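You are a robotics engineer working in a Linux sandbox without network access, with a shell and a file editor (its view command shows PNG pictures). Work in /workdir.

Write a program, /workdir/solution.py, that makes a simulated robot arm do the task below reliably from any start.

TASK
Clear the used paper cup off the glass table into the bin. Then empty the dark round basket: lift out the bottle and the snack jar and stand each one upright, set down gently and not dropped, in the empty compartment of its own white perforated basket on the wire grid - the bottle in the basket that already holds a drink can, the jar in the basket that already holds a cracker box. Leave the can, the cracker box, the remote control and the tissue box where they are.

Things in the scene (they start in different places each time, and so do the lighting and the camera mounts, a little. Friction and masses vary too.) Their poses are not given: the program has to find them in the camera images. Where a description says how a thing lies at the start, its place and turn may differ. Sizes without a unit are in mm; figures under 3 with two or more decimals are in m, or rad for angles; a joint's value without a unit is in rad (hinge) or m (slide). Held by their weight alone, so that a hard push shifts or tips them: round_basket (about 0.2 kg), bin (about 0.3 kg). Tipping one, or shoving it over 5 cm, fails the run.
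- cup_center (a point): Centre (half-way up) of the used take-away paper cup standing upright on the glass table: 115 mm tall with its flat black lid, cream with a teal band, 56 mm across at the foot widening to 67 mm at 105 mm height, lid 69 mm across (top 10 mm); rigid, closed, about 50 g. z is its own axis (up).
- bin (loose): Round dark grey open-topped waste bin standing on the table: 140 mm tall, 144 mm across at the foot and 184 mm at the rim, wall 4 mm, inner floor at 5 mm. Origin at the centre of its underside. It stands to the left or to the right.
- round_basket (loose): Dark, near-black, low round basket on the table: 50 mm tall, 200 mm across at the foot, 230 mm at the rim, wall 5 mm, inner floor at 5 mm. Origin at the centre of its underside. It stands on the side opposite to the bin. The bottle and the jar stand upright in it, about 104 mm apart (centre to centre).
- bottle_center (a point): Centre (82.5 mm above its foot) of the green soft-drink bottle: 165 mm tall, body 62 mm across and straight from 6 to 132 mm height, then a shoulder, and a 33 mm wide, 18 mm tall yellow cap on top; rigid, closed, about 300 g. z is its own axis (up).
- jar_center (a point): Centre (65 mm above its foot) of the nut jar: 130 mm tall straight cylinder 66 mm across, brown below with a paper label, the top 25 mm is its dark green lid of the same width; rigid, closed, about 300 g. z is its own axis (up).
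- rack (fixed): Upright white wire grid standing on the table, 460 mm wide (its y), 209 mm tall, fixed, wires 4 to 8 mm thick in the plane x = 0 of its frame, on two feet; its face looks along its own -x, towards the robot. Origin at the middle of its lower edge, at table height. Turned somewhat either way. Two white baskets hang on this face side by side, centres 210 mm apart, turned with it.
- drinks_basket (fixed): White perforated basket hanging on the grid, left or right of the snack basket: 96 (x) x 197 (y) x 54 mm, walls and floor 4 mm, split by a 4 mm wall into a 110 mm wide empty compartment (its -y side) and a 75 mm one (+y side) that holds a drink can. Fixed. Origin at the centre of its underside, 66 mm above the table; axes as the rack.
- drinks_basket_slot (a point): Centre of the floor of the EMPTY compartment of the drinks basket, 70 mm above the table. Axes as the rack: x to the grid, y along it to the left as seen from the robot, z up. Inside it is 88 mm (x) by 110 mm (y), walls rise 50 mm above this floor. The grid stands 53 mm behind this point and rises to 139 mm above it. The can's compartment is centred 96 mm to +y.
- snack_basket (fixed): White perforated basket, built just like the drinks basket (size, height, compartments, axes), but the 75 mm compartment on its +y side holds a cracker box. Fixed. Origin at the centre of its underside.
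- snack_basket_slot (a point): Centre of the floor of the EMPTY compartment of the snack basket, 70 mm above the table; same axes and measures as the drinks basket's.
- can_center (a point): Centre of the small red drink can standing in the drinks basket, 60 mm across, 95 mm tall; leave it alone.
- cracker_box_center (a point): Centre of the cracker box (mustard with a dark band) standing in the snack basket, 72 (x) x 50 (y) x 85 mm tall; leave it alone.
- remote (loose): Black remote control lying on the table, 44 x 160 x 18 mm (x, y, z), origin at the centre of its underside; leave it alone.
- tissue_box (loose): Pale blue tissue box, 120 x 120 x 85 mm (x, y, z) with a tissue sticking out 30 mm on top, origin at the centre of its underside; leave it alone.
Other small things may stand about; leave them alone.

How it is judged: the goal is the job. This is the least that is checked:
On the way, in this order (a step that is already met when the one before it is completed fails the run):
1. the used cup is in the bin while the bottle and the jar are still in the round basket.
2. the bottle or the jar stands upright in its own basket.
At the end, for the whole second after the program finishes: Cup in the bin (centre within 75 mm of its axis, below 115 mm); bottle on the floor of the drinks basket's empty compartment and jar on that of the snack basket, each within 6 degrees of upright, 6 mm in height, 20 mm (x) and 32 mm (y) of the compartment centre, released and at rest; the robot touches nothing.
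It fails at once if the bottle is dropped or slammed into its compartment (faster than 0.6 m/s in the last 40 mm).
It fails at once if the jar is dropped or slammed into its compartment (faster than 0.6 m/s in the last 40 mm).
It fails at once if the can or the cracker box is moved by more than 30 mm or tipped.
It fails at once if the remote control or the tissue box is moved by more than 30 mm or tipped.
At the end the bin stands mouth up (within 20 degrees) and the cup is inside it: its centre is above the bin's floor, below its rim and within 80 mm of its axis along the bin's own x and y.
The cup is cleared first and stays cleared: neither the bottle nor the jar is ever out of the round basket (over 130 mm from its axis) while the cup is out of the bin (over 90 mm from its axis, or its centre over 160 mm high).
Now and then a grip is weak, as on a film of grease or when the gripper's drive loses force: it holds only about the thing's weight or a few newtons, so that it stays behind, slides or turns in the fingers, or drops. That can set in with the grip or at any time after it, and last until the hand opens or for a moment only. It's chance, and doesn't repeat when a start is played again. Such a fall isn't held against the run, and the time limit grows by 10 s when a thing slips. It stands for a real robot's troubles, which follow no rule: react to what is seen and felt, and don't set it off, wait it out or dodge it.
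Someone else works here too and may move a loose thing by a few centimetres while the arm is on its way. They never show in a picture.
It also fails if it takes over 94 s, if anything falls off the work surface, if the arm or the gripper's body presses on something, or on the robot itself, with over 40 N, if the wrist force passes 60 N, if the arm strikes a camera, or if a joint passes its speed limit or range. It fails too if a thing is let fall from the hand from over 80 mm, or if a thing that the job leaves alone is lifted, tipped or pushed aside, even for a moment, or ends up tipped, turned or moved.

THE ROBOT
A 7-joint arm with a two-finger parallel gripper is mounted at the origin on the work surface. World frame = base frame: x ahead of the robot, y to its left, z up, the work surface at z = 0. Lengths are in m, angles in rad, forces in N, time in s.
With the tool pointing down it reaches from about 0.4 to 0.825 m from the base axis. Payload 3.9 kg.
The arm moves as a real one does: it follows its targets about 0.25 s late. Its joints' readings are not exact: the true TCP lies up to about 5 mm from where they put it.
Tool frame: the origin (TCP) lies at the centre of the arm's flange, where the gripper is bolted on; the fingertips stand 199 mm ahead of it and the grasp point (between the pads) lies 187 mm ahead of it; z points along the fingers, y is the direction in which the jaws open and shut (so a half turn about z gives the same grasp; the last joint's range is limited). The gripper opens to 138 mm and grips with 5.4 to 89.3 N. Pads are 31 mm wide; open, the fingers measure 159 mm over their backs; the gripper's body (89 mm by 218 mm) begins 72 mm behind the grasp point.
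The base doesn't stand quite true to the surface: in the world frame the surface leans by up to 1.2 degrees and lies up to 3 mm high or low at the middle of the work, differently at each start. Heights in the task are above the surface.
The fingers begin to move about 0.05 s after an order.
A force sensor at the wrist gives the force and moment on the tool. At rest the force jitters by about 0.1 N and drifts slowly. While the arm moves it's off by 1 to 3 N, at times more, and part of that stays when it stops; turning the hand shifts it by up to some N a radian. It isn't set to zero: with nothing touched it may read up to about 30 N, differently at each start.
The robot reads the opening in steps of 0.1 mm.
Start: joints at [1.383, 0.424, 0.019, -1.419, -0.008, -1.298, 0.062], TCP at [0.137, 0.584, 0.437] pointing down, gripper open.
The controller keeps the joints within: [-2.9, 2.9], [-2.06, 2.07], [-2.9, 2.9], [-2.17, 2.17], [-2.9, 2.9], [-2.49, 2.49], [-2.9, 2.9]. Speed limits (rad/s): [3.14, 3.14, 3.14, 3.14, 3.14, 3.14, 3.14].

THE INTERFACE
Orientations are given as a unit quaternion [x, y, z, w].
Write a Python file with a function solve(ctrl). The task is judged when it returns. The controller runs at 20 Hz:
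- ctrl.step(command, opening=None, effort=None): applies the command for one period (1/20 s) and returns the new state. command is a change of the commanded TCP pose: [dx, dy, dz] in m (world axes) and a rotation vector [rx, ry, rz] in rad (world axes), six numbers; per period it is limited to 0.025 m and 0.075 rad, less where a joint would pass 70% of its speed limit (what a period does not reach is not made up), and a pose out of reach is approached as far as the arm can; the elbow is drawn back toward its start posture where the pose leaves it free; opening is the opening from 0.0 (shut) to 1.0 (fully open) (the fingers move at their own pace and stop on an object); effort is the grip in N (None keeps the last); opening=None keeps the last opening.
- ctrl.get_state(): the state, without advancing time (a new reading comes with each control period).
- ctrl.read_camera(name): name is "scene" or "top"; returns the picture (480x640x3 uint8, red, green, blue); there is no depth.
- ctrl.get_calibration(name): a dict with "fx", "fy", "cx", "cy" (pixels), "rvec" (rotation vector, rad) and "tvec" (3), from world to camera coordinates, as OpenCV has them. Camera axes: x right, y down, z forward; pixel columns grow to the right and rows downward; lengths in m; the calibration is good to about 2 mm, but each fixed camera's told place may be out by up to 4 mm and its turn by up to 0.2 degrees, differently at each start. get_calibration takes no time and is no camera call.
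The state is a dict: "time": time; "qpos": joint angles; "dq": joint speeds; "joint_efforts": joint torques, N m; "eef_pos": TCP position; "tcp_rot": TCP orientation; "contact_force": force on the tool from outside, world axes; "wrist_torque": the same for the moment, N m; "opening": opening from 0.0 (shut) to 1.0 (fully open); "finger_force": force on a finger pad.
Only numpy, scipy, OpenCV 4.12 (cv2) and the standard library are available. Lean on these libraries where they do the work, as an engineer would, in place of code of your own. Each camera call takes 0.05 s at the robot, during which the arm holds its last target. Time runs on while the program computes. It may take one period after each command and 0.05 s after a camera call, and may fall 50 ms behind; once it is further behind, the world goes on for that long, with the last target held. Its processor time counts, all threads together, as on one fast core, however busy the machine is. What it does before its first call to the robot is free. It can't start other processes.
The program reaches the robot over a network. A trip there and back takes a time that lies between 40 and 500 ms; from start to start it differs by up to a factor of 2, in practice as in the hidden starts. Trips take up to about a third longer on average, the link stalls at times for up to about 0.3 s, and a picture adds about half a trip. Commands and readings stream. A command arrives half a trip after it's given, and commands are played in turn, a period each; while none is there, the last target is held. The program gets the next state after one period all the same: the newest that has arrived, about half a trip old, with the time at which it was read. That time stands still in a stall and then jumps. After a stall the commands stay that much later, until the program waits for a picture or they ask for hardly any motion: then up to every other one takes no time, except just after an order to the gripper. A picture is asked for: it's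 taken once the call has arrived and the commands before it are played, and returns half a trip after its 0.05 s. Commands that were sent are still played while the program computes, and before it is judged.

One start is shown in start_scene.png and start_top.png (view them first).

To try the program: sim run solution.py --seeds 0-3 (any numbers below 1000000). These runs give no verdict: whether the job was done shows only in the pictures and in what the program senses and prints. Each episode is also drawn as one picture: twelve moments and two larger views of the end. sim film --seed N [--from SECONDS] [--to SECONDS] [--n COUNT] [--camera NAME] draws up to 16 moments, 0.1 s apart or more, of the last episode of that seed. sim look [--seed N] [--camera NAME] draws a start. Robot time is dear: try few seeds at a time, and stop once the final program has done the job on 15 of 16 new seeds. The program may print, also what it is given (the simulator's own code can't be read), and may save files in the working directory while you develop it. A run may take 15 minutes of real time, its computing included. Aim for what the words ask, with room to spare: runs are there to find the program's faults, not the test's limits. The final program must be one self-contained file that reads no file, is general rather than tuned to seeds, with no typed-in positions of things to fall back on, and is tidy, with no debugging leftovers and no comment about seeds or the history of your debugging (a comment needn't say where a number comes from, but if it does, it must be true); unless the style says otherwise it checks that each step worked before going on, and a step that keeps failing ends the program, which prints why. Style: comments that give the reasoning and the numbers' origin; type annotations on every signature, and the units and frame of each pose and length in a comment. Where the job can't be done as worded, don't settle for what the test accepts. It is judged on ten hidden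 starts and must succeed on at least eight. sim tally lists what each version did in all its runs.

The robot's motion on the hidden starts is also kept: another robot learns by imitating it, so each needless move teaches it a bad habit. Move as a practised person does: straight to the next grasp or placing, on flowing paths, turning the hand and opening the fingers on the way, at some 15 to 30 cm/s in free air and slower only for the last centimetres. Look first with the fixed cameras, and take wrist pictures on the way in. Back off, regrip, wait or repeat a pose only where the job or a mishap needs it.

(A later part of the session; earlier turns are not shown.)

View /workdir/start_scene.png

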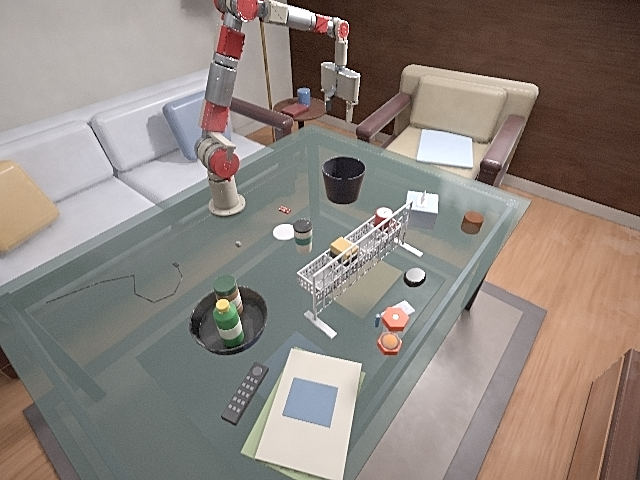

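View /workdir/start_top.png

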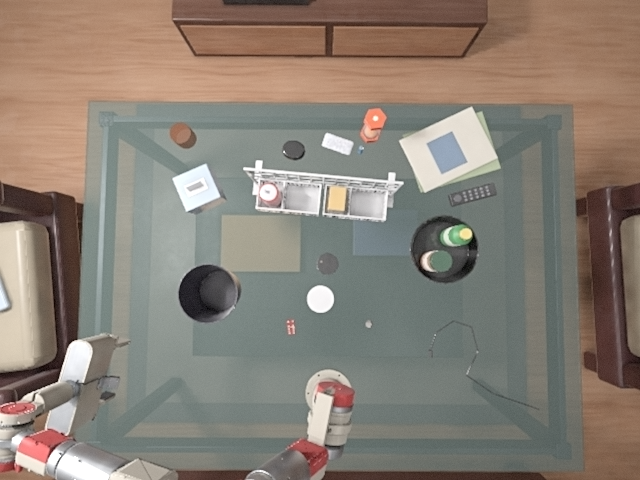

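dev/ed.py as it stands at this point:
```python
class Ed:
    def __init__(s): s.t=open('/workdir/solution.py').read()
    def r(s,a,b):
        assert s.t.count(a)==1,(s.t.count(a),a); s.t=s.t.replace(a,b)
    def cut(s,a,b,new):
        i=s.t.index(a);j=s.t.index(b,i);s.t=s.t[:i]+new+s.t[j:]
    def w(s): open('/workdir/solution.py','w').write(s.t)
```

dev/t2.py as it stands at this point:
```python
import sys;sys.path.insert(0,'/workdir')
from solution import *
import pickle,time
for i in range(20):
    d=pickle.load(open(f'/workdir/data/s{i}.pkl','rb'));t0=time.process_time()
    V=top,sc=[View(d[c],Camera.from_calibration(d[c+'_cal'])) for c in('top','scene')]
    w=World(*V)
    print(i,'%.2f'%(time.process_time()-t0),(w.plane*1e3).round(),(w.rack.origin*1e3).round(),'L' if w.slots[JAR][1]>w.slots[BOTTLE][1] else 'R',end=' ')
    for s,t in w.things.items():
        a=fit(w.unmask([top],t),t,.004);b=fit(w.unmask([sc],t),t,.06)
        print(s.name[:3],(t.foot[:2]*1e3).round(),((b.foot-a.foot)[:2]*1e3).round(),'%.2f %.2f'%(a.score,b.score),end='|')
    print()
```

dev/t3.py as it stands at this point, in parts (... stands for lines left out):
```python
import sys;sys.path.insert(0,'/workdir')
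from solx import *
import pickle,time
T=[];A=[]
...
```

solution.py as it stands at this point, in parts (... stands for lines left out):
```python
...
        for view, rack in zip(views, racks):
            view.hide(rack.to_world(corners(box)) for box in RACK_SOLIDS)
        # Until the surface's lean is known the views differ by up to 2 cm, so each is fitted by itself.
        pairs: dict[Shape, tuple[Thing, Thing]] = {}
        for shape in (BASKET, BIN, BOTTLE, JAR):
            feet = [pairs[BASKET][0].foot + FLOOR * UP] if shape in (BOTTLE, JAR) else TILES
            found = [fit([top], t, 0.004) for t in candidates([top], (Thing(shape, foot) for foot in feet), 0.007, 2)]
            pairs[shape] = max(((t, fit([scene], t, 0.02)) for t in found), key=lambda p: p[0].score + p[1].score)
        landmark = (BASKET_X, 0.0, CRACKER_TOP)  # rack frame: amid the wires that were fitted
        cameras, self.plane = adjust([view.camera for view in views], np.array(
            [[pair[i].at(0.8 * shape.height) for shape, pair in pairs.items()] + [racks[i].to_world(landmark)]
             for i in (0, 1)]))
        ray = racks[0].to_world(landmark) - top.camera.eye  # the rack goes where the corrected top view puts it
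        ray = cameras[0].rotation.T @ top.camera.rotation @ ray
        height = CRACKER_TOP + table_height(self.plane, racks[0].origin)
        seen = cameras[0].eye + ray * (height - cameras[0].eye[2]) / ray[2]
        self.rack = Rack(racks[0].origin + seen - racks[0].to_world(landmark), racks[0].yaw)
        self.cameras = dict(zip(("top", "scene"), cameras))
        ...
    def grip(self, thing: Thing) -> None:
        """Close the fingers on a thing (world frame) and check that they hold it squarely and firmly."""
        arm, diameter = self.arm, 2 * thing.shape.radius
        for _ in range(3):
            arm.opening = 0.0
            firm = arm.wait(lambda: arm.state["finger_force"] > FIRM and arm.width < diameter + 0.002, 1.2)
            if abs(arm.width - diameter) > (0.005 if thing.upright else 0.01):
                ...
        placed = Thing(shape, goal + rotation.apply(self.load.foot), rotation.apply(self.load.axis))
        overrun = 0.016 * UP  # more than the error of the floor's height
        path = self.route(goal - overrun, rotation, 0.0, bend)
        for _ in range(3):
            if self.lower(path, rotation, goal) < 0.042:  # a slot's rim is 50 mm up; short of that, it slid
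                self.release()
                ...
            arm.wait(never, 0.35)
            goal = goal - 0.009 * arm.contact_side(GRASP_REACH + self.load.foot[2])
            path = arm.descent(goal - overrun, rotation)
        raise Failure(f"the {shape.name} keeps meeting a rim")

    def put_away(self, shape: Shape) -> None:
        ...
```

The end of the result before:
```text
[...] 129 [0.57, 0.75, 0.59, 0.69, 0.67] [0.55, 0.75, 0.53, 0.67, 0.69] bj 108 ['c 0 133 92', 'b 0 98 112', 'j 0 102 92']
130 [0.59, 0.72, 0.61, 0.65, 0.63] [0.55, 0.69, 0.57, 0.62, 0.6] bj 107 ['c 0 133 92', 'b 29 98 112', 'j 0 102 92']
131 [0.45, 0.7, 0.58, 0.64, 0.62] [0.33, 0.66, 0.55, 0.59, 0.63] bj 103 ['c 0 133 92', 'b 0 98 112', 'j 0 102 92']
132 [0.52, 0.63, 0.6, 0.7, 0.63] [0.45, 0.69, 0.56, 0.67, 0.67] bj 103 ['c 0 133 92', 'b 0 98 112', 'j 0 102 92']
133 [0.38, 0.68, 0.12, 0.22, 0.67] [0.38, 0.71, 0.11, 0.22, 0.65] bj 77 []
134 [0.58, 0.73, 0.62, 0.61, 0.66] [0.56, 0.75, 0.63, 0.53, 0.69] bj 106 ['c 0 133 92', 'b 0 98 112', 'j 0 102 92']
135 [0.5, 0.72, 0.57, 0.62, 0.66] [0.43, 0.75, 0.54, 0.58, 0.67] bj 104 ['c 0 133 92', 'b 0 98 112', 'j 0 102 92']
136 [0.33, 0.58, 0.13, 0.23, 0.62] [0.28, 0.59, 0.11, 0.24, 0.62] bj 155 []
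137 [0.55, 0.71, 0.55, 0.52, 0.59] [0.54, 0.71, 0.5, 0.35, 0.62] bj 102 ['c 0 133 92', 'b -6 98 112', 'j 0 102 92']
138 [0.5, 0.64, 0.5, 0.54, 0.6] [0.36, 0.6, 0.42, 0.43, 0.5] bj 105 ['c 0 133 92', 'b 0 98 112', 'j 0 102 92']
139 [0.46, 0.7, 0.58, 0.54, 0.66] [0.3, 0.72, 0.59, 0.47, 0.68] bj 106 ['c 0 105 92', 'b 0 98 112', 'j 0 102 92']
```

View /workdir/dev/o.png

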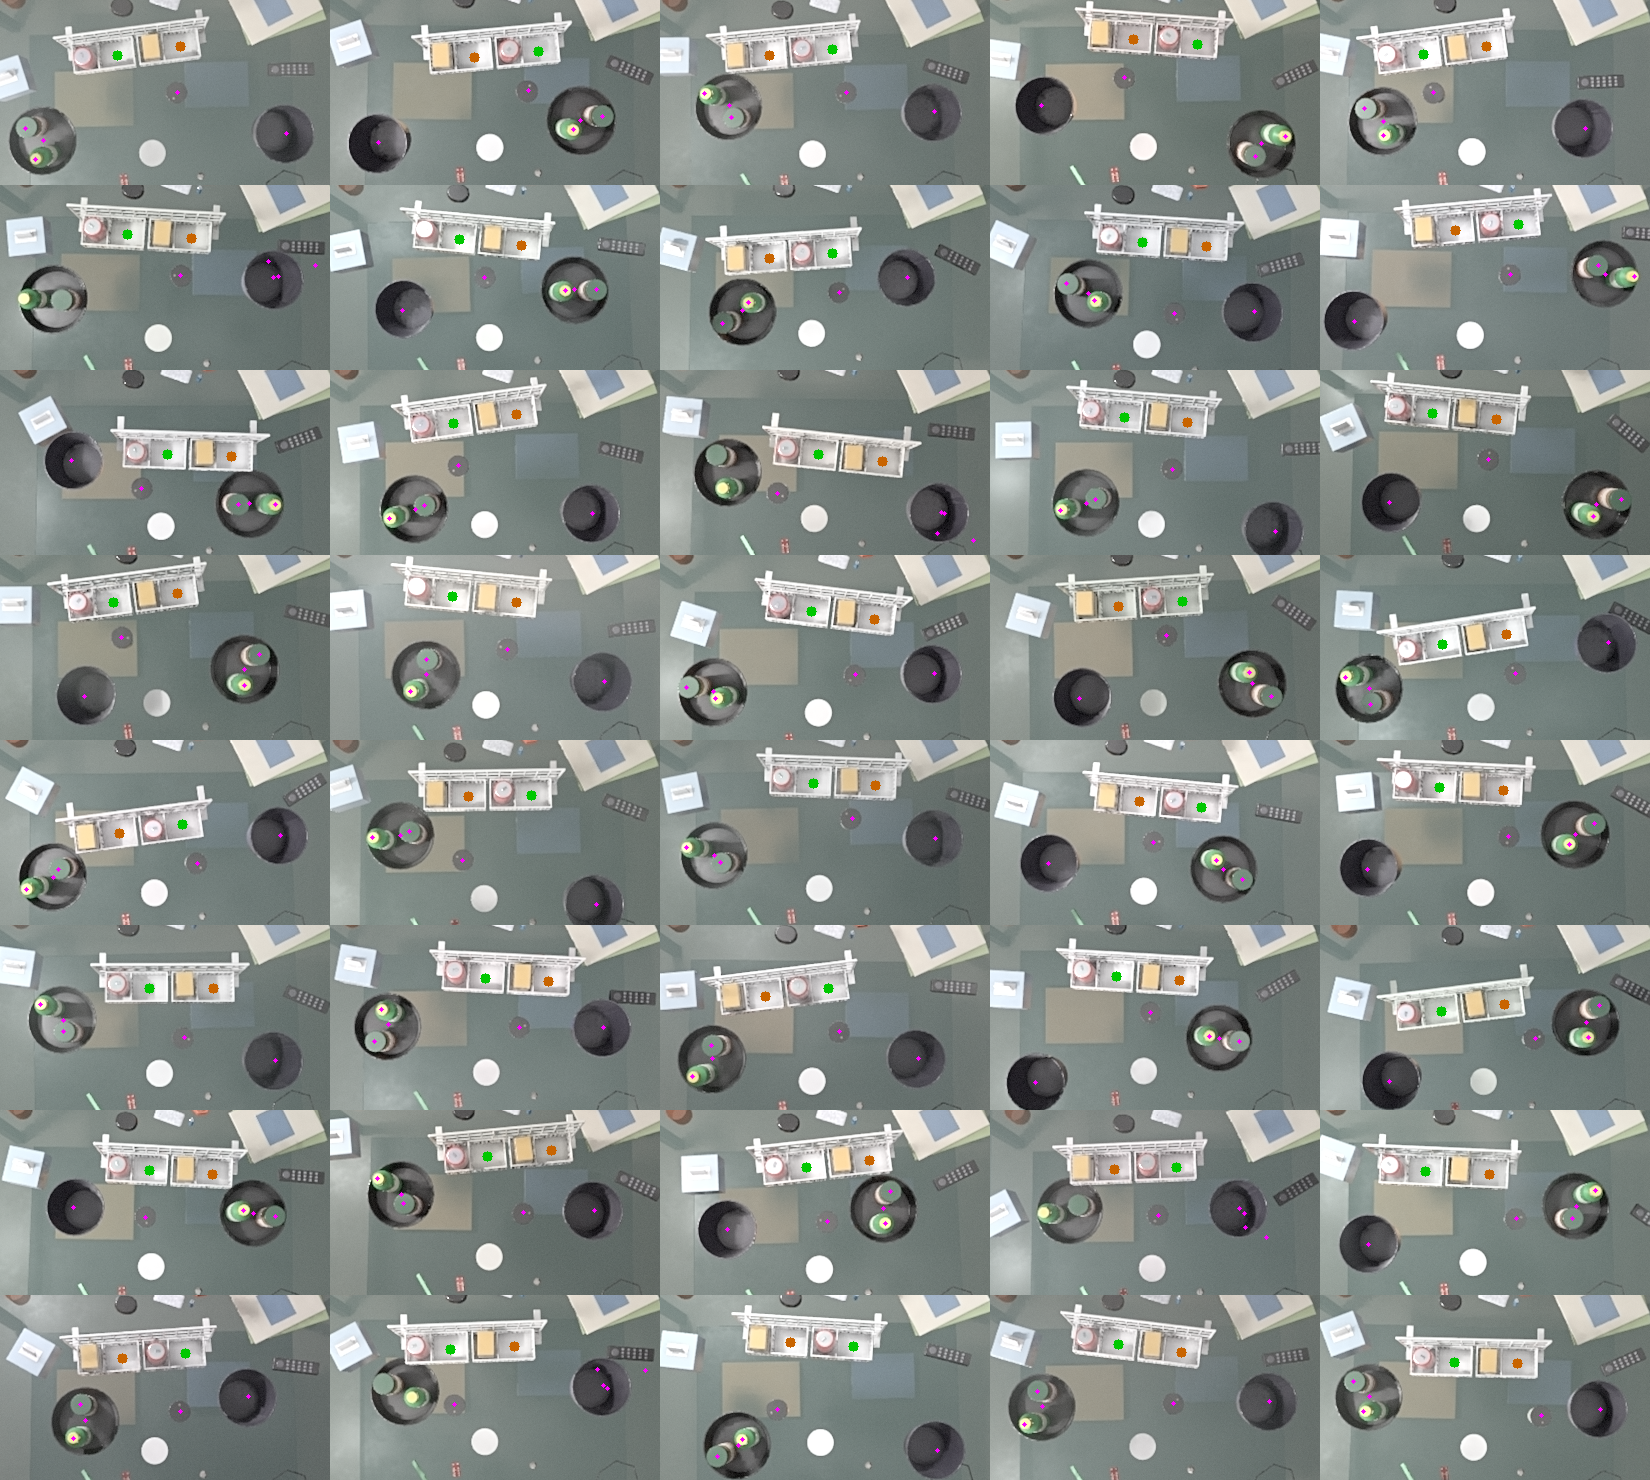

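```bash
cd /workdir/dev; python3 - <<'E'
from ed import *
e=Ed()
e.cut("        pairs: dict[Shape","        landmark = ",'''        pairs: dict[Shape, tuple[Thing, Thing]] = {}

        def sight(shape: Shape, feet: Iterable[Array]) -> Array:
            """Fit a shape in the tiles round `feet` (m, world frame); returns the point of z = 0 below it."""
            found = [fit([top], t, 0.004) for t in candidates([top], (Thing(shape, foot) for foot in feet), 0.007, 3)]
            pairs[shape] = max(((t, fit([scene], t, 0.02)) for t in found), key=lambda p: p[0].score + p[1].score)
            return pairs[shape][0].foot * [1, 1, 0]

        # The two dark containers look alike, so the unmistakable bottle tells which is the round basket.
        basket = sight(BASKET, [sight(BOTTLE, TILES + FLOOR * UP)])
        sight(JAR, [basket + FLOOR * UP])
        sight(BIN, [tile for tile in TILES if level_distance(tile, basket) > 0.2])
''')
e.cut("        for _ in range(3):\n            if self.lower(","        raise Failure(f\"the {shape.name} keeps meeting",'''        too_early = 0.042  # a slot's rim is 50 mm up; short of that, the load has merely slid down
        for _ in range(3):
            early = self.lower(path, rotation, goal)
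            if early < too_early:
                self.release()
                arm.yield_to_contact(0.0)
                arm.wait(never, 0.15)
                self.world.things[shape] = placed
                return
            print(f"{arm.state['time']:.1f} s, {shape.name}: it met a rim")
            arm.yield_to_contact(0.015)
            arm.wait(never, 0.35)
            # The knock pushes it some 5 mm up in the fingers, so the rim would next be met that much lower.
            too_early = min(too_early, early - 0.025)
            goal = goal - 0.011 * arm.contact_side(GRASP_REACH + self.load.foot[2]) - 0.005 * UP
            path = arm.descent(goal - overrun, rotation)
''')
e.w()
E
cd ..; sed -i 's/from solx import/from solution import/' dev/t3.py; python3 dev/t3.py | cut -c1-78;  python3 dev/t2.py | cut -c1-200; sed -n 1,560p solution.py
```

```bash
cd /workdir; sed -n '480,$p' solution.py | head -c 29000
```

```text
100 [0.57, 0.51, 0.54, 0.69, 0.66] [0.6, 0.45, 0.52, 0.73, 0.67] bj 102 ['c 0 
101 [0.65, 0.55, 0.7, 0.68, 0.67] [0.64, 0.5, 0.71, 0.71, 0.65] bj 105 ['c 0 1
102 [0.52, 0.45, 0.53, 0.72, 0.67] [0.52, 0.36, 0.58, 0.71, 0.66] bj 107 ['c 0
103 [0.62, 0.55, 0.61, 0.7, 0.64] [0.61, 0.51, 0.58, 0.71, 0.61] bj 104 ['c 0 
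104 [0.6, 0.46, 0.57, 0.72, 0.69] [0.59, 0.34, 0.65, 0.73, 0.65] bj 106 ['c 0 
105 [0.55, 0.45, 0.56, 0.77, 0.64] [0.57, 0.43, 0.52, 0.8, 0.63] bj 101 ['c 0 
106 [0.66, 0.55, 0.71, 0.66, 0.62] [0.64, 0.53, 0.69, 0.69, 0.6] bj 102 ['c 0 
107 [0.61, 0.49, 0.41, 0.73, 0.71] [0.56, 0.34, 0.25, 0.74, 0.69] bj 109 ['c 0
108 [0.63, 0.48, 0.62, 0.72, 0.64] [0.63, 0.38, 0.67, 0.73, 0.68] bj 108 ['c 0
109 [0.59, 0.56, 0.7, 0.69, 0.68] [0.59, 0.52, 0.71, 0.72, 0.7] bj 104 ['c 0 1
110 [0.63, 0.53, 0.69, 0.66, 0.62] [0.64, 0.46, 0.66, 0.65, 0.52] bj 105 ['c 0
111 [0.55, 0.51, 0.61, 0.67, 0.65] [0.45, 0.42, 0.55, 0.69, 0.63] bj 104 ['c 0
112 [0.6, 0.45, 0.59, 0.71, 0.64] [0.58, 0.31, 0.48, 0.73, 0.55] bj 107 ['c 0 
113 [0.53, 0.56, 0.65, 0.7, 0.69] [0.49, 0.48, 0.6, 0.7, 0.69] bj 103 ['c 0 13
114 [0.64, 0.51, 0.66, 0.71, 0.63] [0.63, 0.49, 0.67, 0.69, 0.63] bj 105 ['c 0
115 [0.55, 0.56, 0.64, 0.66, 0.65] [0.42, 0.49, 0.56, 0.68, 0.55] bj 105 ['c 0
116 [0.59, 0.54, 0.6, 0.68, 0.64] [0.55, 0.49, 0.57, 0.72, 0.66] bj 104 ['c 0 
117 [0.56, 0.51, 0.54, 0.74, 0.66] [0.51, 0.52, 0.54, 0.76, 0.67] bj 106 ['c 0
118 [0.61, 0.57, 0.65, 0.75, 0.63] [0.58, 0.57, 0.65, 0.77, 0.6] bj 105 ['c 0 
119 [0.51, 0.46, 0.58, 0.71, 0.63] [0.44, 0.3, 0.57, 0.72, 0.62] bj 106 ['c 0 
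120 [0.46, 0.41, 0.52, 0.69, 0.69] [0.33, 0.31, 0.45, 0.7, 0.71] bj 105 ['c 0 
121 [0.54, 0.44, 0.58, 0.7, 0.67] [0.43, 0.31, 0.45, 0.72, 0.63] bj 105 ['c 0 
122 [0.58, 0.51, 0.6, 0.71, 0.64] [0.63, 0.48, 0.59, 0.72, 0.61] bj 107 ['c 0 
123 [0.65, 0.56, 0.68, 0.69, 0.62] [0.62, 0.5, 0.67, 0.71, 0.59] bj 106 ['c 0 
124 [0.6, 0.55, 0.71, 0.69, 0.67] [0.55, 0.5, 0.7, 0.76, 0.68] bj 105 ['c 0 13
125 [0.5, 0.44, 0.55, 0.71, 0.64] [0.5, 0.34, 0.6, 0.74, 0.68] bj 103 ['c 0 13
126 [0.58, 0.48, 0.57, 0.73, 0.65] [0.5, 0.43, 0.54, 0.77, 0.62] bj 103 ['c 0 
127 [0.55, 0.52, 0.64, 0.73, 0.67] [0.5, 0.43, 0.58, 0.74, 0.67] bj 104 ['c 0 
128 [0.64, 0.56, 0.61, 0.73, 0.56] [0.64, 0.52, 0.66, 0.74, 0.5] bj 102 ['c 0 
129 [0.59, 0.58, 0.69, 0.75, 0.67] [0.53, 0.55, 0.67, 0.76, 0.69] bj 108 ['c 0
130 [0.61, 0.59, 0.65, 0.72, 0.63] [0.57, 0.55, 0.62, 0.69, 0.6] bj 107 ['c 0 
131 [0.58, 0.44, 0.65, 0.7, 0.62] [0.55, 0.33, 0.59, 0.66, 0.63] bj 103 ['c 0 
132 [0.6, 0.52, 0.7, 0.63, 0.63] [0.56, 0.45, 0.67, 0.69, 0.67] bj 103 ['c 0 1
133 [0.49, 0.38, 0.58, 0.71, 0.67] [0.43, 0.24, 0.49, 0.71, 0.65] bj 103 ['c 0
134 [0.62, 0.58, 0.61, 0.73, 0.66] [0.63, 0.56, 0.53, 0.75, 0.69] bj 104 ['c 0
135 [0.57, 0.5, 0.62, 0.72, 0.66] [0.54, 0.43, 0.58, 0.75, 0.67] bj 104 ['c 0 
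136 [0.6, 0.4, 0.52, 0.72, 0.64] [0.61, 0.27, 0.43, 0.71, 0.62] bj 104 ['c 41 
137 [0.54, 0.55, 0.52, 0.71, 0.59] [0.5, 0.53, 0.36, 0.71, 0.62] bj 103 ['c 0 
138 [0.5, 0.5, 0.54, 0.64, 0.6] [0.42, 0.36, 0.43, 0.6, 0.5] bj 105 ['c 0 133 
139 [0.58, 0.46, 0.54, 0.7, 0.66] [0.59, 0.3, 0.47, 0.72, 0.68] bj 105 ['c 0 1
0 0.71 [-5.  5.  1.] [697.  98.   1.] R bot [338. 356.] [-1.  2.] 0.59 0.59|rou [388. 370.] [2. 1.] 0.58 0.47|jar [435. 393.] [-1.  4.] 0.62 0.51|bin [ 493. -288.] [-1.  1.] 0.74 0.78|cup [ 533. -104.
1 0.62 [-10.   0.  -1.] [711.  50.  -3.] R bot [ 412. -276.] [-1.  2.] 0.62 0.44|rou [ 459. -299.] [ 1. -2.] 0.64 0.55|jar [ 505. -322.] [1. 0.] 0.72 0.66|bin [358. 281.] [-2. -1.] 0.72 0.70|cup [541.
2 0.60 [-7.  4.  1.] [716.  34.  -1.] R bot [506. 314.] [-4.  1.] 0.62 0.65|rou [459. 289.] [-2.  1.] 0.61 0.45|jar [412. 271.] [1. 0.] 0.69 0.66|bin [ 331. -352.] [1. 3.] 0.69 0.66|cup [533. -43.] [-
3 0.62 [-2.  9.  0.] [695.  66.   0.] L bot [ 448. -411.] [1. 2.] 0.57 0.62|rou [ 442. -359.] [ 1. -1.] 0.60 0.53|jar [ 433. -306.] [0. 0.] 0.73 0.68|bin [440. 160.] [-3.  1.] 0.72 0.68|cup [491. -42.
4 0.70 [-9. -2.  1.] [704.  66.  -1.] R bot [408. 333.] [-1. -2.] 0.62 0.57|rou [355. 309.] [0. 3.] 0.58 0.51|jar [310. 294.] [-1.  1.] 0.67 0.62|bin [ 360. -286.] [-1.  2.] 0.73 0.77|cup [538.  61.] 
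5 0.73 [-6. 14. -0.] [710.  -1.  -2.] R bot [ 399. -430.] [2. 1.] 0.58 0.61|rou [ 422. -386.] [ 1. -3.] 0.60 0.50|jar [ 461. -346.] [2. 1.] 0.72 0.69|bin [337. 265.] [-9. -4.] 0.73 0.73|cup [503.  22.
6 0.67 [-5.  1.  0.] [695.  88.  -1.] R bot [519. 374.] [-2.  1.] 0.60 0.42|rou [495. 321.] [1. 0.] 0.65 0.33|jar [469. 277.] [0. 1.] 0.61 0.50|bin [ 411. -301.] [1. 1.] 0.73 0.78|cup [531. -36.] [-1.
7 0.70 [8. 0. 0.] [709. -10.   2.] R bot [ 400. -384.] [1. 1.] 0.64 0.62|rou [ 440. -352.] [ 0. -1.] 0.59 0.54|jar [ 479. -316.] [0. 0.] 0.71 0.68|bin [426. 329.] [ 0. -3.] 0.70 0.76|cup [548. -11.] [
8 0.66 [-4. -6. -1.] [633. -62.  -1.] R bot [550. 319.] [ 0. -1.] 0.64 0.42|rou [517. 356.] [0. 1.] 0.58 0.50|jar [476. 400.] [-2. -1.] 0.65 0.36|bin [ 352. -376.] [1. 1.] 0.69 0.75|cup [458. -70.] [ 
9 0.70 [-7. -4.  1.] [711.  57.  -1.] L bot [ 418. -243.] [-1.  1.] 0.63 0.51|rou [ 454. -285.] [ 1. -2.] 0.60 0.53|jar [ 494. -319.] [1. 2.] 0.70 0.67|bin [452. 229.] [-3. -1.] 0.74 0.70|cup [482.  -
10 0.66 [-7.  2.  0.] [714.  20.  -1.] R bot [575. 274.] [-3.  1.] 0.57 0.30|rou [531. 242.] [3. 1.] 0.62 0.31|jar [489. 216.] [-3.  1.] 0.63 0.58|bin [ 351. -418.] [1. 1.] 0.69 0.75|cup [ 504. -151.]
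11 0.69 [ 9. -8.  0.] [681.  46.   1.] R bot [552. 403.] [-1. -5.] 0.59 0.51|rou [499. 383.] [-3.  2.] 0.57 0.36|jar [451. 376.] [ 2. -4.] 0.59 0.65|bin [ 420. -354.] [1. 0.] 0.72 0.70|cup [509.  55.]
12 0.71 [ 16. -14.  -0.] [699.  31.   2.] L bot [ 459. -337.] [-1.  0.] 0.61 0.63|rou [ 497. -297.] [ 1. -1.] 0.65 0.49|jar [ 533. -259.] [-2.  1.] 0.74 0.71|bin [333. 361.] [-5.  2.] 0.68 0.69|cup [5
13 0.70 [-11.   6.   0.] [678.  29.  -1.] L bot [ 349. -334.] [0. 3.] 0.60 0.64|rou [ 375. -286.] [ 1. -2.] 0.62 0.51|jar [ 405. -242.] [0. 1.] 0.72 0.67|bin [440. 220.] [-4.  3.] 0.68 0.69|cup [462. 
14 0.67 [ 3. -7.  0.] [700. -16.   1.] R bot [ 559. -307.] [0. 1.] 0.64 0.59|rou [ 515. -281.] [ 0. -3.] 0.60 0.58|jar [ 474. -247.] [-1. -1.] 0.70 0.50|bin [385. 295.] [3. 1.] 0.65 0.72|cup [531.  18
15 0.67 [-9.  6. -0.] [719. -19.  -2.] L bot [490. 295.] [-3.  2.] 0.61 0.55|rou [441. 282.] [2. 0.] 0.57 0.39|jar [393. 268.] [-1. -1.] 0.67 0.57|bin [ 475. -227.] [0. 1.] 0.64 0.68|cup [454.  98.] [
16 0.81 [-3. -7.  1.] [680.  71.  -0.] L bot [ 313. -366.] [1. 1.] 0.60 0.62|rou [ 334. -319.] [-1. -3.] 0.62 0.48|jar [ 364. -270.] [-1.  1.] 0.73 0.64|bin [368. 315.] [ 1. -1.] 0.69 0.69|cup [ 488. 
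17 0.74 [-8.  3. -1.] [649.  43.  -2.] L bot [370. 253.] [-1.  0.] 0.61 0.61|rou [393. 300.] [0. 2.] 0.63 0.38|jar [411. 356.] [-3. -1.] 0.54 0.56|bin [ 330. -365.] [0. 1.] 0.67 0.68|cup [ 404. -210.]
18 0.70 [2. 3. 0.] [707. 117.   1.] R bot [ 484. -363.] [1. 1.] 0.63 0.64|rou [ 432. -377.] [-1. -2.] 0.58 0.53|jar [ 381. -387.] [0. 1.] 0.73 0.64|bin [443. 317.] [-4. -5.] 0.74 0.74|cup [519.  89.] 
19 0.68 [11. -3.  0.] [666.  67.   2.] R bot [ 463. -378.] [1. 0.] 0.62 0.66|rou [ 411. -388.] [ 1. -1.] 0.54 0.51|jar [ 362. -402.] [-1.  1.] 0.70 0.65|bin [289. 333.] [-1. -4.] 0.68 0.73|cup [490. -
"""Clear the cup into the bin, then stand the bottle and the jar in their white baskets.

The things' known shapes are matched against both fixed cameras. Each is then gripped from above,
carried on a smooth path and lowered until the wrist feels it stand. A picture before every descent
catches what has been moved meanwhile; after a slip the thing is found again and the step repeated.

Lengths are in m, angles in rad, forces in N and times in s. Positions are in the world (base) frame
unless a comment says otherwise. The hand's position means its grasp point, between the pads.
"""

from __future__ import annotations

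from collections import Counter, deque
from dataclasses import dataclass, field, replace
from functools import lru_cache
from itertools import product
from typing import Any, Callable, Iterable, Sequence

import cv2
import numpy as np
from scipy.ndimage import gaussian_filter1d
from scipy.optimize import least_squares
from scipy.spatial import ConvexHull
from scipy.spatial.transform import Rotation, Slerp

cv2.setNumThreads(1)  # all threads are charged as one core, so more only add overhead

Array = np.ndarray
UP = np.array([0.0, 0.0, 1.0])


class Failure(Exception):
    """The job cannot be completed; the text says why."""


class Mishap(Exception):
    """A step went wrong but may be tried again; the text says what happened to which thing."""

    def __init__(self, shape: Shape, text: str) -> None:
        super().__init__(f"{shape.name}: {text}")
        self.shape = shape


class Slip(Mishap):
    """The fingers have closed in: a thing has left them, or all but."""


def heading(yaw: float) -> Array:
    """Level unit vector at `yaw` (rad) from world x."""
    return np.array([np.cos(yaw), np.sin(yaw), 0.0])


def bearing(vector: Array) -> float:
    """Angle (rad) of a world vector's level part from world x."""
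    return float(np.arctan2(vector[1], vector[0]))


def level_distance(a: Array, b: Array) -> float:
    """Distance (m) between two world points as seen from above."""
    return float(np.hypot(*(a - b)[:2]))


def corners(box: Any) -> Array:
    """The eight corners (m, in the box's own frame) of a box given as (low corner, high corner)."""
    return np.array(list(product(*zip(*box))))


# --------------------------------------------------------------------------- the things


@dataclass(frozen=True)
class Shape:
    """A solid of revolution. Lengths are in m, heights along its axis from its foot.

    Colours are OpenCV 8-bit Lab with a and b centred on 0. They, and the heights of the printed
    bands, were measured in practice pictures; all other sizes are from the task.
    """

    name: str
    profile: tuple[tuple[float, float], ...]  # (height, radius)
    rings: tuple[float, ...]  # heights at which a circular edge shows
    bands: tuple[tuple[float, float, tuple[int, int, int]], ...]  # (from, to, colour) of the side
    top: tuple[int, int, int]  # colour of the top face, or of the inside of a container
    grip: float = 0.0  # height at which it is held

    @property
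    def height(self) -> float:
        return self.profile[-1][0]

    @property
    def radius(self) -> float:
        return max(radius for _, radius in self.profile)


CUP = Shape("cup", ((0, .028), (.105, .0335), (.1051, .0345), (.115, .0345)), (0, .047, .080, .105, .115),
            ((.005, .042, (145, 0, 4)), (.051, .076, (90, -9, 0)), (.084, .101, (150, -1, 5)),
             (.107, .113, (75, 0, 2))), (120, 0, 0), grip=.092)
BOTTLE = Shape("bottle", ((0, .031), (.132, .031), (.147, .0165), (.165, .0165)), (.003, .045, .090, .147, .165),
               ((.015, .040, (85, -16, 11)), (.050, .085, (160, -3, 6)), (.095, .130, (105, -21, 15)),
                (.134, .144, (140, -23, 17)), (.150, .163, (165, -7, 30))), (240, -8, 32), grip=.112)
JAR = Shape("jar", ((0, .033), (.130, .033)), (0, .080, .105, .130),
            ((.010, .025, (75, 6, 11)), (.045, .075, (155, 2, 4)), (.084, .101, (95, 7, 14)),
             (.109, .126, (65, -7, 7))), (140, -12, 5), grip=.092)
BIN = Shape("bin", ((0, .072), (.140, .092)), (0, .140), ((.02, .12, (55, 2, -1)),), (60, 1, -2))
BASKET = Shape("round basket", ((0, .100), (.050, .115)), (0, .050), ((.01, .04, (65, 0, 1)),), (80, -1, 2))
COLOUR_SPREAD = np.float32([50, 5, 7])  # light changes L far more than the hue
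CRACKER_COLOUR = np.float32([190, 3, 30])
ORDER = (CUP, BOTTLE, JAR)  # the taller bottle goes before the jar, so that the hand's body clears both
FLOOR = 0.005  # m: inner floor of the bin and of the round basket
# Match scores. In practice pictures a thing in plain view scores 0.55 to 0.75 and one that has been put
# away 0.37 or more, while the empty bin or an empty slot reaches 0.3 in the scene view.
GLIMPSED, SEEN, CERTAIN = 0.33, 0.39, 0.6


@dataclass(frozen=True)
class Thing:
    """A shape at a pose: the centre of its foot (m) and its unit axis, both in the world frame."""

    shape: Shape
    foot: Array
    axis: Array = field(default_factory=UP.copy)
    score: float = 0.0  # how well the pictures matched it, at most 1

    def at(self, height: float) -> Array:
        """World point (m) on the axis, `height` (m) from the foot."""
        return self.foot + height * self.axis

    @property
    def centre(self) -> Array:
        return self.at(self.shape.height / 2)

    @property
    def upright(self) -> bool:
        return bool(self.axis[2] > 0.98)

    def hull(self) -> Array:
        """World points (m) round its side."""
        across = np.linalg.svd(self.axis[None])[2][1:]
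        ring = np.array([heading(a)[:2] for a in np.arange(12) * np.pi / 6]) @ across
        return np.vstack([self.at(height) + radius * ring for height, radius in self.shape.profile])


@dataclass(frozen=True)
class Rack:
    """The wire grid: the middle of its lower edge (m, world frame) and its turn (rad) about z."""

    origin: Array
    yaw: float

    def to_world(self, points: Any) -> Array:
        """Rack-frame points (m) in the world frame."""
        return self.origin + Rotation.from_rotvec(self.yaw * UP).apply(points)

    def to_local(self, points: Array) -> Array:
        """World points (m) in the rack frame."""
        return Rotation.from_rotvec(-self.yaw * UP).apply(points - self.origin)


# Rack-frame measures (m), from the task's sizes.
BASKET_X, BASKET_YS = -0.053, (0.105, -0.105)  # centres of the two white baskets
SLOT_Y, FILLED_Y = -0.0395, 0.057  # centres of the two compartments, from their basket's centre
SLOT_FLOOR, WALL_TOP, CRACKER_TOP, CAN_TOP, GRID_TOP = 0.070, 0.120, 0.155, 0.165, 0.209
# Boxes (low corner, high corner) round the see-through grid, and round the baskets and their contents.
GRID = ((-0.004, -0.23, 0.0), (0.004, 0.23, GRID_TOP))
RACK_SOLIDS = [((-0.101, y - 0.099, 0.066), (-0.005, y + 0.099, WALL_TOP)) for y in BASKET_YS] + [
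    ((-0.089, y + FILLED_Y - 0.03, SLOT_FLOOR), (-0.017, y + FILLED_Y + 0.03, CAN_TOP)) for y in BASKET_YS]


def rack_wires() -> Array:
    """Rack-frame points (m) along the middles of the white basket rims and the grid's top rail."""
    lines = [((0, -0.226, 0.205), (0, 0.226, 0.205))]
    for y in BASKET_YS:
        lines.append(((-0.099, y - 0.0965, WALL_TOP), (-0.099, y + 0.0965, WALL_TOP)))
        lines += [((-0.099, y + wall, WALL_TOP), (-0.007, y + wall, WALL_TOP)) for wall in (-0.0965, 0.0175, 0.0965)]
    return np.vstack([np.linspace(a, b, int(np.linalg.norm(np.subtract(a, b)) / 0.012)) for a, b in lines])


# --------------------------------------------------------------------------- seeing


@dataclass(frozen=True)
class Camera:
    """Pinhole camera: intrinsic matrix (px), world-to-camera rotation, and its place (m, world frame)."""

    intrinsics: Array
    rotation: Array
    eye: Array

    @staticmethod
    def from_calibration(cal: dict[str, Any]) -> Camera:
< truncated lines 251-356 >
...r(1.0, angles + np.pi / 2, 0.0))

    surface, colours, areas = [], [], []
    angles = np.linspace(-1, 1, 5)
    lit = 1 + 0.5 * np.maximum(polar(1.0, angles, 0.0)[:, 2], 0)  # a fallen thing's side faces the lamps
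    for low, high, colour in shape.bands:
        levels = np.linspace(low, high, 2)[:, None]
        radius, _, limit = side(levels)
        surface.append(polar(radius, angles, levels))
        colours.append(np.tile(lit, 2)[:, None] * colour)
        areas.append((np.maximum(np.cos(angles) - limit, 0) * eye_radius * radius * (high - low) / 5).ravel())
    surface.append(polar(radii[-1] * np.array([[0.4], [0.8]]), np.arange(8) * np.pi / 4, shape.height))
    colours.append(np.tile(shape.top, (16, 1)))
    areas.append(np.full(16, max(eye_height - shape.height, 0) * np.pi * radii[-1] ** 2 / 16))
    return (np.vstack(outline), np.vstack(tangents), np.vstack(surface), np.float32(np.vstack(colours)),
            np.concatenate(areas))


def square(reach: float, step: float) -> Array:
    """Level offsets (m) on a square grid out to +-reach (m)."""
    ticks = np.arange(-round(reach / step), round(reach / step) + 1) * step
    return np.stack(np.meshgrid(ticks, ticks, [0.0]), -1).reshape(-1, 3)


def best_shift(views: Sequence[View], thing: Thing, shifts: Array, colour_weight: float = 1.0) -> Thing:
    """The thing moved by whichever of `shifts` (m, world axes) suits the views best."""
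    outline, colour = np.mean([view.match(thing, thing.foot + shifts) for view in views], axis=0)
    best = np.argmax(outline + colour_weight * colour)
    return replace(thing, foot=thing.foot + shifts[best], score=float(outline[best] + colour[best]))


def fit(views: Sequence[View], thing: Thing, reach: float) -> Thing:
    """The thing slid level to its best match within about `reach` (m).

    Colour picks out the right thing, but shading biases it, so the outline decides the fine position.
    """
    thing = best_shift(views, thing, square(reach, 0.004))
    thing = best_shift(views, thing, square(0.008, 0.002), 0.2)
    return best_shift(views, thing, square(0.0014, 0.0007), 0.2)


# The searched part of the table (m, world frame) is the arm's reach ahead of the base. It is cut into
# tiles small enough for a thing to look the same all over one.
TILE = 0.14
TILES = np.array([(x, y, 0.0) for x in np.arange(0.21, 0.8, TILE) for y in np.arange(-0.56, 0.6, TILE)
                  if 0.25 < np.hypot(x, y) < 0.85])


def candidates(views: Sequence[View], guesses: Iterable[Thing], step: float, count: int) -> list[Thing]:
    """The `count` best matches, at most one from the tile round each guess, on a grid of `step` (m)."""
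    shifts = square(TILE / 2, step)
    return sorted((best_shift(views, guess, shifts) for guess in guesses), key=lambda t: -t.score)[:count]


def find_rack(top: View, scene: View) -> tuple[Rack, Rack]:
    """The rack as each view places it, by laying its wires on thin bright lines."""
    wires = rack_wires()

    def slide(view: View, ridges: Array, origins: Array, yaws: Array) -> Rack:
        scores = np.array([view.sample(ridges, origins, Rack(np.zeros(3), yaw).to_world(wires)).mean(1) for yaw in yaws])
        i, j = np.unravel_index(scores.argmax(), scores.shape)
        return Rack(origins[j], float(yaws[i]))

    top_ridges, scene_ridges = (cv2.morphologyEx(v.lab[..., 0], cv2.MORPH_TOPHAT, np.ones((5, 5))) for v in (top, scene))
    # Blurring the lines lets the first, wide search take long steps.
    origins = (TILES[:, None] + square(TILE / 2 - 0.01, 0.02)).reshape(-1, 3)
    rack = slide(top, cv2.GaussianBlur(top_ridges, (0, 0), 3), origins, np.radians(np.arange(-36, 37, 6)))
    rack = slide(top, cv2.GaussianBlur(top_ridges, (0, 0), 1), rack.origin + square(0.04, 0.004),
                 rack.yaw + np.radians(np.arange(-8, 8.1, 1)))
    fine = np.radians(np.arange(-1, 1.1, 0.25))
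    rack = slide(top, top_ridges, rack.origin + square(0.004, 0.0008), rack.yaw + fine)
    aside = slide(scene, cv2.GaussianBlur(scene_ridges, (0, 0), 0.7), rack.origin + square(0.02, 0.002), rack.yaw + 2 * fine)
    return rack, slide(scene, scene_ridges, aside.origin + square(0.002, 0.0007), aside.yaw + fine / 2)


TABLE_MIDDLE = np.array([0.5, 0.0, 0.0])  # m, world frame: about which the surface leans


def table_height(plane: Array, points: Array) -> Array:
    """World z (m) of the surface under world points; plane = (slope in x, slope in y, height in m)."""
    return (points - TABLE_MIDDLE)[..., :2] @ plane[:2] + plane[2]


def adjust(cameras: Sequence[Camera], sightings: Array) -> tuple[list[Camera], Array]:
    """Correct both cameras and find the surface's plane, so that the views agree.

    sightings[i, k] is where camera i places landmark k (m, world frame), taking the surface as z = 0.
    """
    pixels = [camera.project(points) for camera, points in zip(cameras, sightings)]
    # Standard deviations: about half the task's bounds on a camera's place and turn and on the surface.
    spread = np.array(([0.0025] * 3 + [0.0018] * 3) * 2 + [0.009, 0.009, 0.002])

    def residuals(x: Array) -> Array:
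        errors, points = x[:15] * spread, sightings[0].copy()
        points[:, :2] += 0.003 * x[15:].reshape(-1, 2)
        points[:, 2] += table_height(errors[12:], points)
        misses = [cameras[i].corrected(errors[6 * i:6 * i + 6]).project(points) - pixels[i] for i in (0, 1)]
        return np.concatenate([x[:15], np.ravel(misses) / 0.4])  # a fit is good to about 0.4 px

    errors = least_squares(residuals, np.zeros(15 + 2 * sightings.shape[1]), loss="soft_l1", f_scale=2.0,
                           ftol=1e-3).x[:15] * spread
    return [cameras[i].corrected(errors[6 * i:6 * i + 6]) for i in (0, 1)], errors[12:]


def find_fallen(views: Sequence[View], shape: Shape, places: Array) -> Thing:
    """The best match, in the top and the scene view, of a shape lying near any of `places` (m, world frame)."""
    def posed(centre: Array, yaw: float, rise: float) -> Thing:
        axis = np.cos(rise) * heading(yaw) + np.sin(rise) * UP
        return Thing(shape, centre - axis * shape.height / 2, axis)

    def refine(thing: Thing) -> Thing:
        for turn, step in ((0.2, 0.005), (0.1, 0.004), (0.1, 0.003), (0.04, 0.0015)):
            shifts = step * np.array(list(product((-2, -1, 0, 1, 2), (-2, -1, 0, 1, 2), (-1, 0, 1))))
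            yaw, rise = bearing(thing.axis), np.arcsin(thing.axis[2])
            thing = max((best_shift(views, posed(thing.centre, yaw + a * turn, rise + b * turn), shifts)
                         for a, b in ((0, 0), (1, 0), (-1, 0), (0, 1), (0, -1))), key=lambda t: t.score)
        return thing

    guesses = [posed(place + shape.radius * UP, yaw, 0.0) for place in places for yaw in np.arange(16) * np.pi / 8]
    found = [refine(thing) for thing in candidates(views[:1], guesses, 0.01, 5)]
    # Something so low can be wholly behind the rack for the scene camera: the top view alone counts too, for less.
    found += [replace(thing, score=views[0].match(thing, thing.foot[None]).sum() - 0.08) for thing in found]
    return max(found, key=lambda t: t.score)


# --------------------------------------------------------------------------- the hand

GRASP_REACH = 0.187  # m from the TCP to the grasp point, along tool z
WRIST_REACH = 0.35  # m from the wrist joint to the grasp point, judged from pictures
FULL_OPENING = 0.138  # m
APPROACH_GAP = 0.018  # m between each pad and a thing: twice the camera and arm errors
WIDE_GAP = 0.032  # m, for the cup where there is room: it stands free, so a late shift is caught too
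RELEASE_GAP = 0.009  # m: little enough to keep the fingers off the can and the cracker box
GRIP = 17.0  # N: holds 3 N with much to spare, yet lets a jammed thing slide well below the wrist's 60 N


@dataclass(frozen=True)
class Grasp:
    """A grasp point (m) and tool orientation in the world frame, the opening (m) to come with, and a cost.

    The cost is in metres of clearance that are worth giving up to avoid this choice.
    """

    point: Array
    rotation: Rotation
    opening: float
    cost: float


def pointing_down(yaw: float) -> Rotation:
    """Tool orientation with the fingers down and tool x at `yaw` (rad) from world x."""
    return Rotation.from_euler("xz", [np.pi, yaw])


def hand_boxes(opening: float) -> list[tuple[tuple[float, ...], tuple[float, ...]]]:
    """The fingers and the body at an opening (m), as boxes (m, tool axes, about the grasp point)."""
    fingers = [((-0.0155, side * opening / 2, -0.072), (0.0155, side * (opening / 2 + 0.0105), 0.012)) for side in (1, -1)]
    return fingers + [((-0.0445, -0.109, -GRASP_REACH), (0.0445, 0.109, -0.072))]


@lru_cache(maxsize=64)
def hand_points(opening: float) -> Array:
    """Points (m, tool axes, about the grasp point) on the fingers, the body and the wrist at an opening (m)."""
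    *fingers, (low, high) = hand_boxes(opening)
    body = product(np.linspace(low[0], high[0], 3), np.linspace(low[1], high[1], 7), (low[2], high[2]))
    wrist = product((-0.07, 0.0, 0.07), (-0.07, 0.0, 0.07), (-WRIST_REACH - 0.07, -WRIST_REACH + 0.07))
    return np.vstack([corners(finger) for finger in fingers] + [list(body), list(wrist)])


def awkwardness(point: Array, rotation: Rotation) -> float:
    """Cost (m, see Grasp) of a leaning tool pose with its grasp point at `point` (m, world frame)."""
    fingers = rotation.apply(UP)
    wrist = point - WRIST_REACH * fingers
    reach = np.hypot(*wrist[:2])
    out_of_reach = max(0.0, 0.42 - reach, reach - 0.76)
    outward = max(0.0, fingers @ heading(bearing(wrist)) - 0.3)  # this straightens the wrist into its singularity
    twist = (rotation * pointing_down(bearing(wrist)).inv()).magnitude()
    return 0.3 * out_of_reach + 0.03 * outward + 0.004 * twist + 0.1 * max(0.0, twist - 2.1)


# --------------------------------------------------------------------------- the table


class World:
    """What is known about the table, kept up to date from pictures."""

    def __init__(self, top: View, scene: View) -> None:
        """Survey the table from the first two pictures."""
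        views = (top, scene)
        racks = find_rack(top, scene)
        for view, rack in zip(views, racks):
            view.hide(rack.to_world(corners(box)) for box in RACK_SOLIDS)
        # Until the surface's lean is known the views differ by up to 2 cm, so each is fitted by itself.
        pairs: dict[Shape, tuple[Thing, Thing]] = {}

        def sight(shape: Shape, feet: Iterable[Array]) -> Array:
            """Fit a shape in the tiles round `feet` (m, world frame); returns the point of z = 0 below it."""
            found = [fit([top], t, 0.004) for t in candidates([top], (Thing(shape, foot) for foot in feet), 0.007, 3)]
            pairs[shape] = max(((t, fit([scene], t, 0.02)) for t in found), key=lambda p: p[0].score + p[1].score)
            return pairs[shape][0].foot * [1, 1, 0]

        # The two dark containers look alike, so the unmistakable bottle tells which is the round basket.
        basket = sight(BASKET, [sight(BOTTLE, TILES + FLOOR * UP)])
        sight(JAR, [basket + FLOOR * UP])
        sight(BIN, [tile for tile in TILES if level_distance(tile, basket) > 0.2])
        landmark = (BASKET_X, 0.0, CRACKER_TOP)  # rack frame: amid the wires that were fitted
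        cameras, self.plane = adjust([view.camera for view in views], np.array(
            [[pair[i].at(0.8 * shape.height) for shape, pair in pairs.items()] + [racks[i].to_world(landmark)]
             for i in (0, 1)]))
        ray = racks[0].to_world(landmark) - top.camera.eye  # the rack goes where the corrected top view puts it
        ray = cameras[0].rotation.T @ top.camera.rotation @ ray
        height = CRACKER_TOP + table_height(self.plane, racks[0].origin)
        seen = cameras[0].eye + ray * (height - cameras[0].eye[2]) / ray[2]
        self.rack = Rack(racks[0].origin + seen - racks[0].to_world(landmark), racks[0].yaw)
        self.cameras = dict(zip(("top", "scene"), cameras))
        top.camera, scene.camera = cameras

        self.things = {shape: replace(pair[0], foot=pair[0].foot + table_height(self.plane, pair[0].foot) * UP)
                       for shape, pair in pairs.items()}
        for shape, thing in self.things.items():
            self.things[shape] = fit(self.unmask(views, thing), thing, 0.008)
        self.things[CUP] = self.find_standing(views, CUP)
        for thing in self.things.values():
            if thing.score < GLIMPSED:
                raise Failure(f"the {thing.shape.name} is not to be found in the pictures")
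        self.sightings: dict[Shape, tuple[Thing, Thing]] = {}
        for thing in self.things.values():
            self.remember(thing, scene)
        self.overview = top

        boxes = self.rack.to_world([(BASKET_X, y + FILLED_Y, CRACKER_TOP) for y in BASKET_YS])
        snack = int(colour_match(top.sample(top.lab, boxes, square(0.015, 0.005)), CRACKER_COLOUR).mean(1).argmax())
        self.slots = {shape: self.rack.to_world((BASKET_X, BASKET_YS[i] + SLOT_Y, SLOT_FLOOR))
                      for shape, i in ((JAR, snack), (BOTTLE, 1 - snack))}

    def on_table(self, point: Array) -> Array:
        """The point of the surface (m, world frame) below a world point."""
        return np.append(point[:2], table_height(self.plane, point))

    def goal(self, shape: Shape) -> Array:
        """Where the foot of the cup, the bottle or the jar belongs (m, world frame)."""
        return self.things[BIN].at(FLOOR) if shape is CUP else self.slots[shape]

    def is_done(self, shape: Shape) -> bool:
        """Whether the thing, as last seen or felt, is where it belongs."""
        thing, goal = self.things[shape], self.goal(shape)
        if shape is CUP:
            return level_distance(thing.centre, goal) < 0.06 and thing.centre[2] - goal[2] < 0.1
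        return thing.upright and level_distance(thing.foot, goal) < 0.032 and abs(thing.foot[2] - goal[2]) < 0.015

    def others(self, shape: Shape) -> list[Array]:
        """The hulls (m, world frame) of the cup, the bottle and the jar, except the given one."""
        return [thing.hull() for thing in self.things.values() if thing.shape in ORDER and thing.shape is not shape]

    def unmask(self, views: Sequence[View], thing: Thing, hand: Sequence[Array] = ()) -> Sequence[View]:
        """The views, set to ignore whatever stands between their camera and the thing."""
        solids = [self.rack.to_world(corners(box)) for box in RACK_SOLIDS] + self.others(thing.shape) + list(hand)
        for view in views:
            depth = np.linalg.norm(thing.at(0.7 * thing.shape.height) - view.camera.eye)
            view.hide(solid for solid in solids if np.linalg.norm(solid.mean(0) - view.camera.eye) < depth)
        return views

    def find_standing(self, views: Sequence[View], shape: Shape) -> Thing:
        """The best match of a shape standing anywhere on the table."""
        for view in views:
```

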